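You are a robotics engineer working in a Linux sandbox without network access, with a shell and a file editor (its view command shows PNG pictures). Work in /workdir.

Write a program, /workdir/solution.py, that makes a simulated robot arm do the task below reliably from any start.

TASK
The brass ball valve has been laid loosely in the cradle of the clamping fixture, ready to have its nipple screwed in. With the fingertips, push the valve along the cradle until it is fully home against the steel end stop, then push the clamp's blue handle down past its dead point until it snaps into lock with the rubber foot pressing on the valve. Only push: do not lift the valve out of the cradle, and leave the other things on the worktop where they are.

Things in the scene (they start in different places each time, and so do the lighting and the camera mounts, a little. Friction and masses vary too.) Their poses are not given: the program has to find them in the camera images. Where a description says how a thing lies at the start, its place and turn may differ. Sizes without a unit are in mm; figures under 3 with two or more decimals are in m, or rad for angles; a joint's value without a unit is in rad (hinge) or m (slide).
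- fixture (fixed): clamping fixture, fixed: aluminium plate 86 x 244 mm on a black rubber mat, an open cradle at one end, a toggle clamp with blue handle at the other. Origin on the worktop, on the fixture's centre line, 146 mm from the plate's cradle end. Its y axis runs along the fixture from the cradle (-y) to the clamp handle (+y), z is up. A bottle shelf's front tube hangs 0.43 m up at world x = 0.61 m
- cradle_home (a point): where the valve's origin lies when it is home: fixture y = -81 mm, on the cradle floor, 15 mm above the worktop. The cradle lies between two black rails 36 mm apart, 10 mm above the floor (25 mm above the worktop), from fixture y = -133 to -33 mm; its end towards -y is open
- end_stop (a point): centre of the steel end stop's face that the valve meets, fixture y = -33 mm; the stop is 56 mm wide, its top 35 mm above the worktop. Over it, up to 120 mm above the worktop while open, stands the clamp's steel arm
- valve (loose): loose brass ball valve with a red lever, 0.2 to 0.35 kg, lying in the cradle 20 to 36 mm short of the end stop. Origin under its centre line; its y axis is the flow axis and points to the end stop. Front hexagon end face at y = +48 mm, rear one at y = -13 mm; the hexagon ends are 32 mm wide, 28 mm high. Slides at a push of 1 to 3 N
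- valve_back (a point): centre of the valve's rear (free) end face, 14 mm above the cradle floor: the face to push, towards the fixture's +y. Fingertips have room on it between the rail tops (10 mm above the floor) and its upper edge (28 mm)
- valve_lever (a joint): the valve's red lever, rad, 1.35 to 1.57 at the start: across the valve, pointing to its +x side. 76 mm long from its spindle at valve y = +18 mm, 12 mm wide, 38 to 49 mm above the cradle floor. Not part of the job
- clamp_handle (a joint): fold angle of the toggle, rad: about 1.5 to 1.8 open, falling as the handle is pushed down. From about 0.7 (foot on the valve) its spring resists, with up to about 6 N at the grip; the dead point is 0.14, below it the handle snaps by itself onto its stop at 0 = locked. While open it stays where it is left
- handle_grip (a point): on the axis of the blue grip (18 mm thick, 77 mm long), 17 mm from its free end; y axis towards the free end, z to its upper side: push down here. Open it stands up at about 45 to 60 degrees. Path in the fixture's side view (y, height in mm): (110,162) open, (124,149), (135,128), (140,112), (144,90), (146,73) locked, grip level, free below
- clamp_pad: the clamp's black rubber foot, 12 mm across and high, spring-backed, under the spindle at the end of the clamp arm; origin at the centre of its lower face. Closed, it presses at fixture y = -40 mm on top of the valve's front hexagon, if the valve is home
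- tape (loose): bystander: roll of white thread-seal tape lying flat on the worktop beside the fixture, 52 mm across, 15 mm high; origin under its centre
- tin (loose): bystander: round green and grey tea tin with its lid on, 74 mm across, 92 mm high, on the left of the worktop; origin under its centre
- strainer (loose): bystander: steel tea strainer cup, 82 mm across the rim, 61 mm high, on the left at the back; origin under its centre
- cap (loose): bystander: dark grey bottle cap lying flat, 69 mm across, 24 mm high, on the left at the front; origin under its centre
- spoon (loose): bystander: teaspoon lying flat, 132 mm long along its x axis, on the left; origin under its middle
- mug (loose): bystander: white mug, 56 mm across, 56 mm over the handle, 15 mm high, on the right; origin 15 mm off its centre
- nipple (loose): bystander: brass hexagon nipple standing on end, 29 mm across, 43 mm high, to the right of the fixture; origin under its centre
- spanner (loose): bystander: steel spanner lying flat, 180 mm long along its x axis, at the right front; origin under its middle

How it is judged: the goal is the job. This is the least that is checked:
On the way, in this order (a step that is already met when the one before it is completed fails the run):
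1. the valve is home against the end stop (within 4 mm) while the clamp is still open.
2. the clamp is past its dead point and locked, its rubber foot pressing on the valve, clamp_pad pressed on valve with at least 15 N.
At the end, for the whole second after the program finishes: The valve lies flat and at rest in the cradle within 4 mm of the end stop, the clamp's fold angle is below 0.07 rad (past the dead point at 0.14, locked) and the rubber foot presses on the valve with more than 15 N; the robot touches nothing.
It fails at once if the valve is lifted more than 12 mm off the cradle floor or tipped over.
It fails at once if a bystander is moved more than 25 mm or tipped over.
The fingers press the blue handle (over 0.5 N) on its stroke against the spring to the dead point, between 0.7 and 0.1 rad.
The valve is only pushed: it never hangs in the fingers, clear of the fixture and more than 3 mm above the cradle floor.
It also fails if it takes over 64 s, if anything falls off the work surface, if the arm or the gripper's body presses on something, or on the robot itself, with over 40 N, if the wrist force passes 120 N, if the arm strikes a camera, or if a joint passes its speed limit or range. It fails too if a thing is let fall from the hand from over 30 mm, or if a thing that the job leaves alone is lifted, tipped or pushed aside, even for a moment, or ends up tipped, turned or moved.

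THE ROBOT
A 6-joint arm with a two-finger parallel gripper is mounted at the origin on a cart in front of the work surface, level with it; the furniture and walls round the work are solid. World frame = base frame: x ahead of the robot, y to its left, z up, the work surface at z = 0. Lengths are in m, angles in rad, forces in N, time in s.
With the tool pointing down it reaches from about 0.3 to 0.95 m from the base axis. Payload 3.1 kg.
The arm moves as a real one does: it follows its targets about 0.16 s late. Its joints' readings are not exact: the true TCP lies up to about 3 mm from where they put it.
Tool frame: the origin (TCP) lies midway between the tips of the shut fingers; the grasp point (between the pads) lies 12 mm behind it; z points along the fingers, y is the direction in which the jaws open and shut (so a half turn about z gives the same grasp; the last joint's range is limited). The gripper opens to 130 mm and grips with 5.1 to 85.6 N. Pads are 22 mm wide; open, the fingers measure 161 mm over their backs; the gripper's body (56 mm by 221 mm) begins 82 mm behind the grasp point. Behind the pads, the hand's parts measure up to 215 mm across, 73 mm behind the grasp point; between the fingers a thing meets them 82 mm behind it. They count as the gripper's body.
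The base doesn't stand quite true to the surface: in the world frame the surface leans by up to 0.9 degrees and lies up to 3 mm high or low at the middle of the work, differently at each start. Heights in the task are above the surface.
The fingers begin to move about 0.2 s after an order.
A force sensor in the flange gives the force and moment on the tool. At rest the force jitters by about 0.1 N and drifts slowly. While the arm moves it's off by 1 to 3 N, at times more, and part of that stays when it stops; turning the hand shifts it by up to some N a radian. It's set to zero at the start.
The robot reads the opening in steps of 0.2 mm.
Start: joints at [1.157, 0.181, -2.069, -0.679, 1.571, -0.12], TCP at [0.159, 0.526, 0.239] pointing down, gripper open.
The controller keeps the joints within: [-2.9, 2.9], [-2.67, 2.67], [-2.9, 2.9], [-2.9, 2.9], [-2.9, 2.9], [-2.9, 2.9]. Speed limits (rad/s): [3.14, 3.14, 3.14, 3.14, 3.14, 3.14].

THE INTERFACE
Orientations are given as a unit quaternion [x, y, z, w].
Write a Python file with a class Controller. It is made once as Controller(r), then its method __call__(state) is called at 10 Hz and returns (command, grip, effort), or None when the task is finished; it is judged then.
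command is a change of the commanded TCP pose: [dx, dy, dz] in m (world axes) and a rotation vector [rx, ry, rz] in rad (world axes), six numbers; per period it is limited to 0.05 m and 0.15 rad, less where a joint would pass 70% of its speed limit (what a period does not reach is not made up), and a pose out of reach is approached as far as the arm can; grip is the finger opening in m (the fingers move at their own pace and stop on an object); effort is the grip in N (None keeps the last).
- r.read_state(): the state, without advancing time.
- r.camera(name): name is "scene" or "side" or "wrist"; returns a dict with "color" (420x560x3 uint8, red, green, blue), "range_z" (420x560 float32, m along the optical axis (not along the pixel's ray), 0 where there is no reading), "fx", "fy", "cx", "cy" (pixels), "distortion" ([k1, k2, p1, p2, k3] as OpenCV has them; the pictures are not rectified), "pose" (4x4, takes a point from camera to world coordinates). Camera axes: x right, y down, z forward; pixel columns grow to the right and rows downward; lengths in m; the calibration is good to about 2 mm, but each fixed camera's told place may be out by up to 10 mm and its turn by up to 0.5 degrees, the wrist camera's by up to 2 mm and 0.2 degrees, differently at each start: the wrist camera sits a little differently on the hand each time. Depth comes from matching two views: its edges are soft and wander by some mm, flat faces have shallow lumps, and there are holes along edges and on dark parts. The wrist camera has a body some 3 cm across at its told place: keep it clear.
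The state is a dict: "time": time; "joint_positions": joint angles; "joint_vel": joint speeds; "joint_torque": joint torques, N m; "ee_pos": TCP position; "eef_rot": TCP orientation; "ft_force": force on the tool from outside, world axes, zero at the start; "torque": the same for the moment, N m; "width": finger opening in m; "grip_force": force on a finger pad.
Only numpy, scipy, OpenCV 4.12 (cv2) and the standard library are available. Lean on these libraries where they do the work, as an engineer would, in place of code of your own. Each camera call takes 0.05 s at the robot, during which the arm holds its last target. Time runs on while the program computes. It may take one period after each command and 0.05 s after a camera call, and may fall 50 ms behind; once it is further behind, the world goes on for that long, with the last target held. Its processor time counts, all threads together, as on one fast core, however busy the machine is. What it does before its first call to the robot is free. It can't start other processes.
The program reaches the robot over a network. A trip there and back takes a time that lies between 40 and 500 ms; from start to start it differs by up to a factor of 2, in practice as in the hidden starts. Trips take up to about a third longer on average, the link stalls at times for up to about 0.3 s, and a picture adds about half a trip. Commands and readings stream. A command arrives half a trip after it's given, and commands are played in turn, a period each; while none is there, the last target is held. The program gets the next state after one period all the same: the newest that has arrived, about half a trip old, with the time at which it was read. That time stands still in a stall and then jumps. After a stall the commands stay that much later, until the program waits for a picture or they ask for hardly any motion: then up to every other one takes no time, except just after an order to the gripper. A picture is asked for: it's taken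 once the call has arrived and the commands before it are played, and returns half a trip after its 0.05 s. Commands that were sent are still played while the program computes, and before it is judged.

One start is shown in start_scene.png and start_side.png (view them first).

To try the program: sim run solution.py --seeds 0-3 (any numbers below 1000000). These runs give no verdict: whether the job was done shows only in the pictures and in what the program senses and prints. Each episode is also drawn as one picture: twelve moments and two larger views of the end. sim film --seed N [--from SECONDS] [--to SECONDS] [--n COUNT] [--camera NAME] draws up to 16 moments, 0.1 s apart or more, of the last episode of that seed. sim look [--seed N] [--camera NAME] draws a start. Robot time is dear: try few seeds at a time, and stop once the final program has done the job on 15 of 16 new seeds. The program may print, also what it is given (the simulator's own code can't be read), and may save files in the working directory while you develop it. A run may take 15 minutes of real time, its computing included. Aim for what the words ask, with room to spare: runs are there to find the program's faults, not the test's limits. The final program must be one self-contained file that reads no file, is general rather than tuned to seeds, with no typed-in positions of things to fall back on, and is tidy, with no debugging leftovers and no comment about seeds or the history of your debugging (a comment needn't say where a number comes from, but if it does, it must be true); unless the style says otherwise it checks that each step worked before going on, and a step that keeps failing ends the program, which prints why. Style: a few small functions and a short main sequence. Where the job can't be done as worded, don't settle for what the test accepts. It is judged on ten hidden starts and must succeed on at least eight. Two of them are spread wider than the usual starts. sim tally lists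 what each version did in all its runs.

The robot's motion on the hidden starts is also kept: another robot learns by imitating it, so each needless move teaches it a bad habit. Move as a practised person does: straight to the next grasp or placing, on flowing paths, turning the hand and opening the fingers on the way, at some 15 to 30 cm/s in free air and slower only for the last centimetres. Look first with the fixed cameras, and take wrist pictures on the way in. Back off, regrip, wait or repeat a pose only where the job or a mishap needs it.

View /workdir/start_scene.png

View /workdir/start_side.png

```bash
cd /workdir; ls -la; sim --help; sim run --help; sim look --help; sim film --help; python -V; nproc
```

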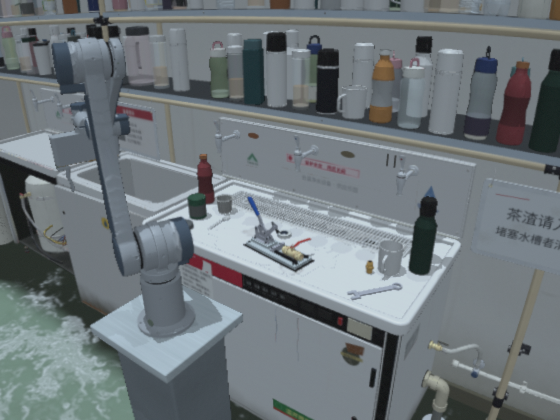

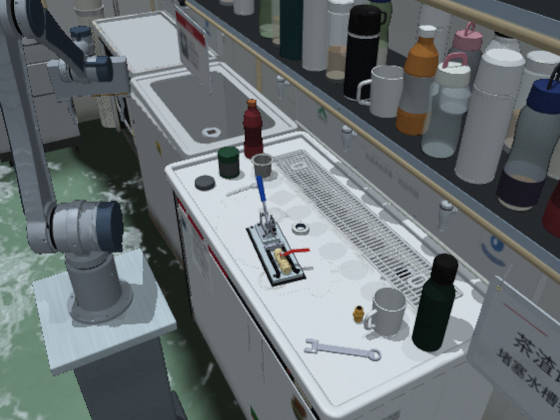

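```text
total 672
drwxr-xr-x  3 agent agent   4096 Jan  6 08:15 .
drwxr-xr-x 23 root  root    4096 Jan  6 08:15 ..
drwxr-xr-x  2 agent agent   4096 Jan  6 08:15 pics
-rw-r--r--  1 agent agent 309336 Jan  1  1970 start_scene.png
-rw-r--r--  1 agent agent 361019 Jan  1  1970 start_side.png
usage: sim [-h] {run,look,film,tally} ...

positional arguments:
  {run,look,film,tally}

options:
  -h, --help            show this help message and exit
usage: sim run [-h] [--seeds SEEDS] [--film] program

positional arguments:
  program

options:
  -h, --help     show this help message and exit
  --seeds SEEDS
  --film
usage: sim look [-h] [--seed SEED] [--camera CAMERA]

options:
  -h, --help       show this help message and exit
  --seed SEED
  --camera CAMERA
usage: sim film [-h] [--seed SEED] [--from START] [--to STOP] [--n N]
                [--camera CAMERA]

options:
  -h, --help       show this help message and exit
  --seed SEED
  --from START
  --to STOP
  --n N
  --camera CAMERA
Python 3.13.15
4
```

```bash
cd /workdir; mkdir -p data; cat > probe.py <<'E'
import numpy as np, pickle, time, os
class Controller:
    def __init__(s,r):
        s.r=r
    def __call__(s,st):
        d={n:s.r.camera(n) for n in ('scene','side','wrist')}
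        d['st']=st
        k=len(os.listdir('data'))
        pickle.dump(d,open(f'data/p{k}.pkl','wb'))
        print(k,st, s.r.read_state()['time'])
        for n in ('scene','side','wrist'):
            print(n,{a:b for a,b in d[n].items() if a not in('color','range_z')})
        return None
E
sim run probe.py --seeds 0-0; ls data pics; python -c "import matplotlib; print(1)"
```

```text
seed 0: ran (2.3 s)
  peaks (forces smoothed over 0.04 s; joint_speed as a share of its limit): {'wrist_N': 0.02, 'joint_speed': 0.0}
  printed:
    0 {'time': 0.0, 'joint_positions': array([ 1.15728909,  0.18080739, -2.06938369, -0.67670339,  1.57331011,
           -0.12008049]), 'joint_vel': array([ 0.00052904, -0.00043279, -0.00085672, -0.00063627, -0.00132641,
           -0.00012673]), 'joint_torque': array([-1.22445338e-03, -2.64211578e+01,  1.84252692e+01, -4.48222092e+00,
            6.56197706e-02,  1.98435424e-02]), 'ee_pos': array([0.15821409, 0.52613739, 0.23797029]), 'eef_rot': array([ 8.02880148e-01,  5.96137633e-01, -1.79174019e-03, -4.24610001e-04]), 'ft_force': array([0., 0., 0.]), 'torque': array([-4.40678449e-05, -6.20048656e-04,  3.75073880e-04]), 'grip_force': 0.0, 'width': 0.130368} 0.9167
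    scene {'fx': 448.7496121233707, 'fy': 448.7496121233707, 'cx': 281.36689605698956, 'cy': 211.15438835295038, 'distortion': array([-0.10808493,  0.        ,  0.        ,  0.        ,  0.        ]), 'pose': array([[ 0.56322608, -0.38560411,  0.73081178, -0.6392503 ],
           [-0.82534705, -0.22000499,  0.52000004, -0.85533593],
           [-0.03973192, -0.89605093, -0.44216977,  0.8182304 ],
           [ 0.        ,  0.        ,  0.        ,  1.        ]])}
    side {'fx': 529.1044242969333, 'fy': 529.1044242969333, 'cx': 287.0845056224968, 'cy': 204.07774665890713, 'distortion': array([-0.00389353,  0.        ,  0.        ,  0.        ,  0.        ]), 'pose': array([[ 0.86747946, -0.3179994 ,  0.38256473, -0.04915216],
           [-0.49672699, -0.51158749,  0.70109952, -1.06135831],
           [-0.0272339 , -0.79821966, -0.60175052,  1.00647796],
           [ 0.        ,  0.        ,  0.        ,  1.        ]])}
    wrist {'fx': 318.0419310646091, 'fy': 318.0419310646091, 'cx': 278.05448656523583, 'cy': 208.426873441211, 'distortion': array([-0.07287283,  0.        ,  0.        ,  0.        ,  0.        ]), 'pose': array([[ 0.95724225, -0.28013331, -0.07219829,  0.19612175],
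           [-0.28928202, -0.92847207, -0.23292817,  0.58961144],
           [-0.00178315,  0.24385436, -0.96981023,  0.41618524],
           [ 0.        ,  0.        ,  0.        ,  1.        ]])}
1 run
data:
p0.pkl

pics:
Traceback (most recent call last):
  File "<string>", line 1, in <module>
    import matplotlib; print(1)
    ^^^^^^^^^^^^^^^^^
ModuleNotFoundError: No module named 'matplotlib'
```

```bash
cd /workdir; sim run probe.py --seeds 1-5 | grep -E "seed|\} [0-9]"; cat > viz.py <<'E'
import numpy as np, pickle, cv2
def cloud(c):
    h,w=c['range_z'].shape
    uv=np.stack(np.meshgrid(np.arange(w),np.arange(h)),-1).reshape(-1,1,2).astype(np.float32)
    K=np.array([[c['fx'],0,c['cx']],[0,c['fy'],c['cy']],[0,0,1]])
    n=cv2.undistortPoints(uv,K,c['distortion']).reshape(h,w,2)
    z=c['range_z'][...,None]
    p=np.concatenate([n*z,z],-1)
    return p@c['pose'][:3,:3].T+c['pose'][:3,3]
def proj(c,P):
    K=np.array([[c['fx'],0,c['cx']],[0,c['fy'],c['cy']],[0,0,1]])
    q=(np.asarray(P,float).reshape(-1,3)-c['pose'][:3,3])@c['pose'][:3,:3]
    return cv2.projectPoints(q,np.zeros(3),np.zeros(3),K,c['distortion'])[0].reshape(-1,2)
if __name__=='__main__':
    rows=[]
    for k in range(6):
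        d=pickle.load(open(f'data/p{k}.pkl','rb'))
        row=[]
        for n in('scene','side'):
            c=d[n];P=cloud(c)
            u,v=proj(c,[0.47,0,0.04])[0].astype(int)
            sl=np.s_[v-65:v+65,u-65:u+65]
            row.append(cv2.resize(c['color'][sl][...,::-1],None,fx=3,fy=3,interpolation=cv2.INTER_CUBIC))
            z=cv2.applyColorMap(np.clip((P[sl][...,2]+.02)/.2*255,0,255).astype(np.uint8),cv2.COLORMAP_TURBO); z[c['range_z'][sl]==0]=0
            row.append(cv2.resize(z,None,fx=3,fy=3,interpolation=cv2.INTER_NEAREST))
        rows.append(np.hstack(row))
    cv2.imwrite('a.png',np.vstack(rows[:3]));cv2.imwrite('b.png',np.vstack(rows[3:]))
    cv2.imwrite('w.png',d['wrist']['color'][...,::-1])
E
python viz.py
```

View /workdir/a.png

View /workdir/b.png

View /workdir/w.png

```text
seed 1: ran (2.02 s)
             0.05974179,   0.04626996]), 'ee_pos': array([0.15839689, 0.52611099, 0.2379853 ]), 'eef_rot': array([ 8.03014951e-01,  5.95955886e-01, -1.80967864e-03, -5.43537319e-04]), 'ft_force': array([0., 0., 0.]), 'torque': array([0.00718672, 0.00479087, 0.00270803]), 'grip_force': 0.0, 'width': 0.130368} 0.6667
seed 2: ran (2.07 s)
             0.0666774 ,  -0.03571609]), 'ee_pos': array([0.15853412, 0.52605496, 0.23798443]), 'eef_rot': array([ 8.03030319e-01,  5.95935642e-01, -1.70147827e-03, -3.48888962e-04]), 'ft_force': array([0., 0., 0.]), 'torque': array([-0.00011032,  0.00104407,  0.00078733]), 'grip_force': 0.0, 'width': 0.130368} 0.7
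seed 3: ran (2.1 s)
            1.64482837e-01, -7.07668193e-03]), 'ee_pos': array([0.15962254, 0.52362632, 0.23612588]), 'eef_rot': array([ 0.80341863,  0.59540394, -0.00220202,  0.00279327]), 'ft_force': array([0., 0., 0.]), 'torque': array([-0.0056577 ,  0.00088615,  0.00431301]), 'grip_force': 0.0, 'width': 0.130368} 0.7333
seed 4: ran (2.06 s)
           -1.82170255e-02, -2.70641723e-02]), 'ee_pos': array([0.15759213, 0.5263291 , 0.23796854]), 'eef_rot': array([ 8.02556307e-01,  5.96573338e-01, -1.83727574e-03, -5.01477353e-04]), 'ft_force': array([0., 0., 0.]), 'torque': array([ 0.00100363, -0.00187713,  0.00878403]), 'grip_force': 0.0, 'width': 0.130368} 0.6833
seed 5: ran (2.17 s)
            4.11252425e-03,  2.31600226e-02]), 'ee_pos': array([0.15718705, 0.52450303, 0.23611292]), 'eef_rot': array([ 8.02723314e-01,  5.96340992e-01, -3.51978354e-03,  5.60082543e-04]), 'ft_force': array([0., 0., 0.]), 'torque': array([-0.00845367, -0.00297325, -0.00072122]), 'grip_force': 0.0, 'width': 0.130368} 0.7917
```

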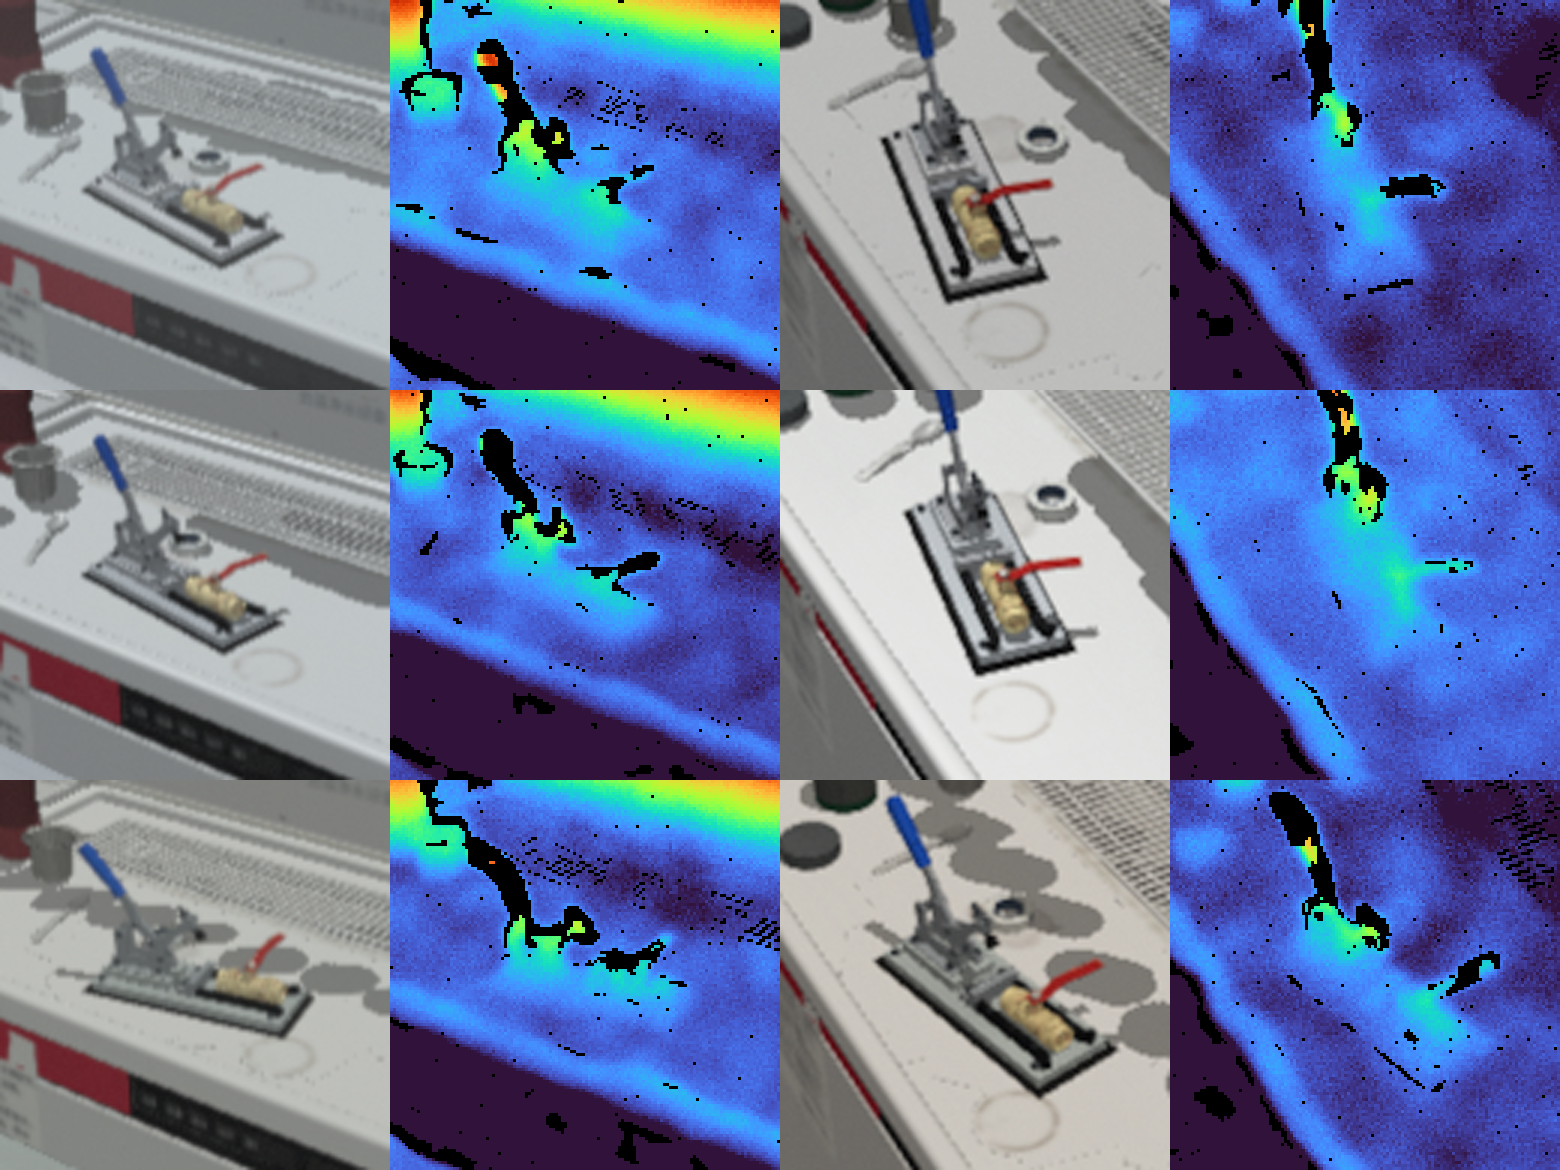

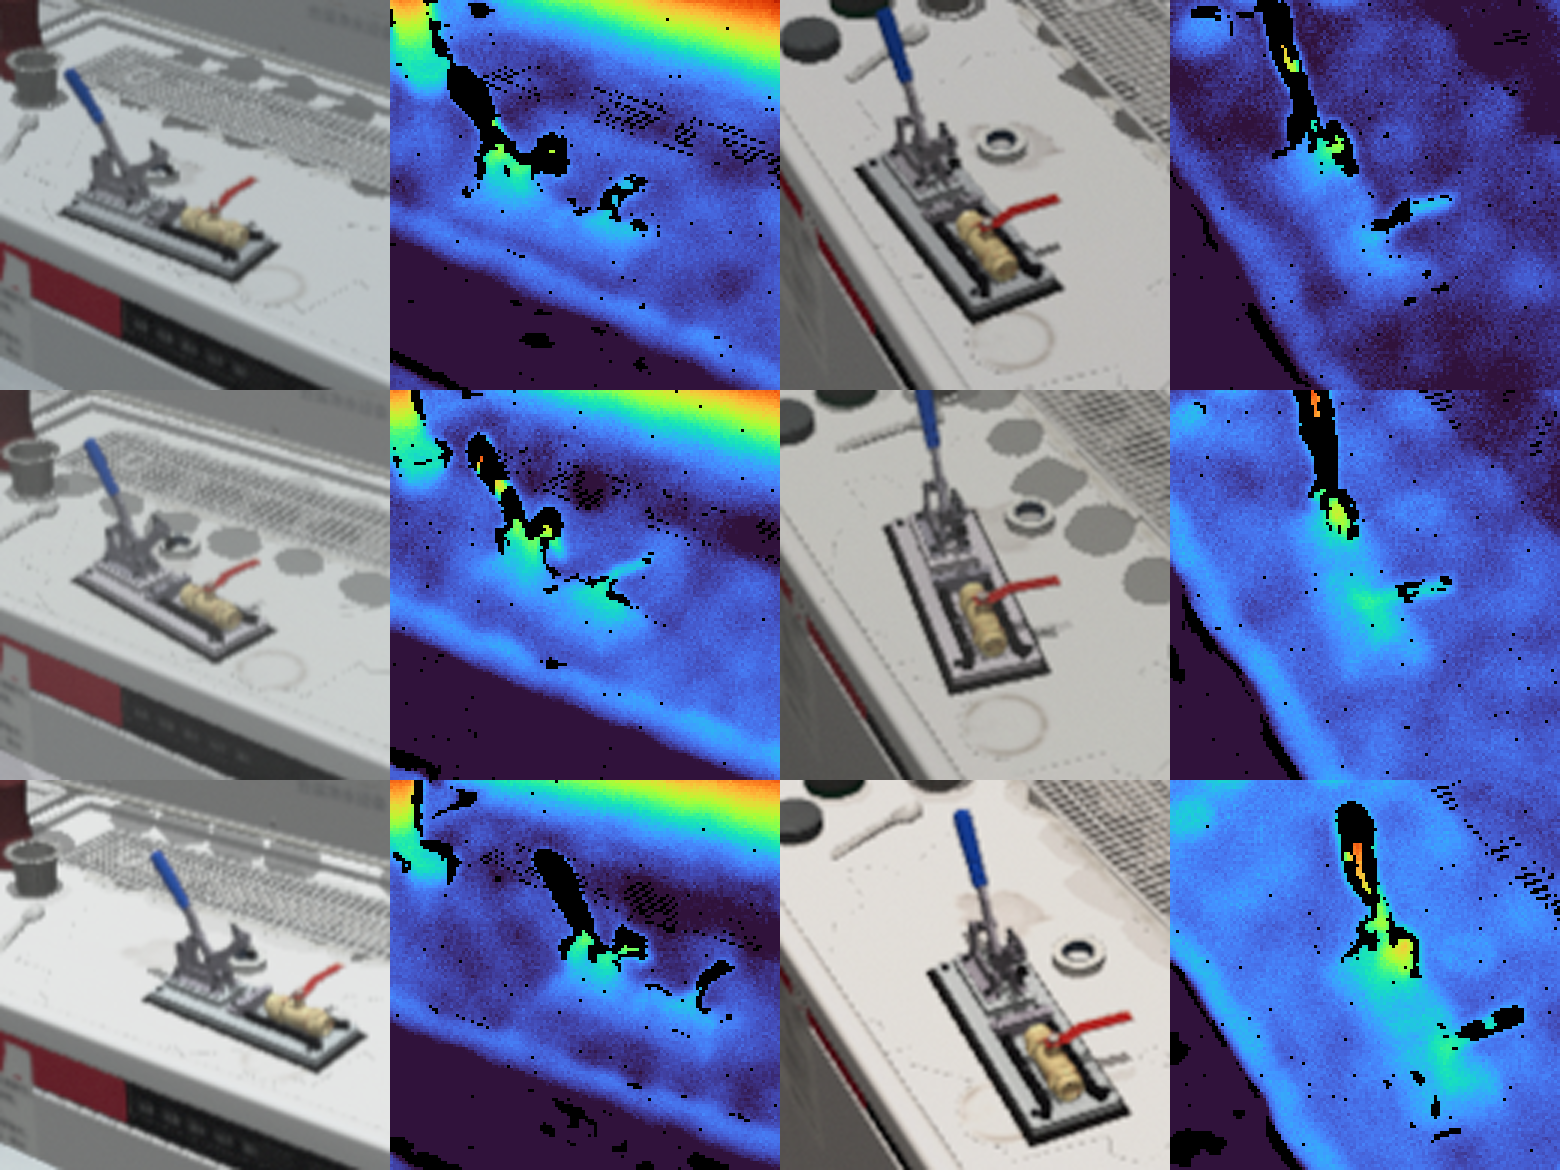

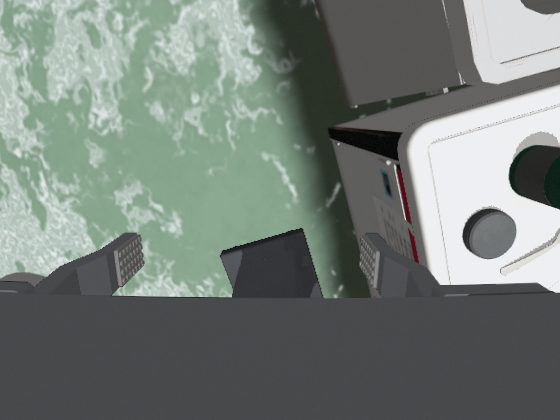

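```bash
cd /workdir; cat > t1.py <<'E'
from viz import *
np.set_printoptions(precision=3,suppress=True)
rows=[]
for k in range(6):
    d=pickle.load(open(f'data/p{k}.pkl','rb'));row=[]
    for n in('scene','side'):
        c=d[n];h=cv2.cvtColor(c['color'],cv2.COLOR_RGB2HSV)
        blue=cv2.inRange(h,(100,130,45),(125,255,255));red=cv2.inRange(h,(0,120,60),(7,255,255))|cv2.inRange(h,(172,120,60),(180,255,255));br=cv2.inRange(h,(14,60,70),(32,200,255))
        im=c['color'][...,::-1]//2
        im[blue>0]=(255,0,0);im[red>0]=(0,0,255);im[br>0]=(0,255,255)
        row.append(im)
    rows.append(np.hstack(row))
cv2.imwrite('a.png',np.vstack([rows[0],rows[2],rows[5]]))
d=pickle.load(open(f'data/p0.pkl','rb'))
im=np.zeros((800,1600,3),np.uint8)
for n in('scene','side'):
    c=d[n];P=cloud(c)[c['range_z']>0];C=c['color'][c['range_z']>0][:,::-1]
    m=(abs(P[:,1])<.6)&(P[:,0]>.1)&(P[:,0]<.89)&(P[:,2]>-.05)&(P[:,2]<.7)
    P=P[m];C=C[m];o=np.argsort(P[:,2]);P=P[o];C=C[o]
    s=(P[:,2]<.38)
    im[(799-(P[s,0]-.1)*660).astype(int),(400-P[s,1]*660).astype(int)]=C[s]
    s=abs(P[:,1])<.25
    im[(740-P[s,2]*1000).astype(int)%800,(800+(P[s,0]-.1)*1000).astype(int)]=C[s]
cv2.imwrite('b.png',im)
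E
python t1.py
```

View /workdir/a.png

View /workdir/b.png

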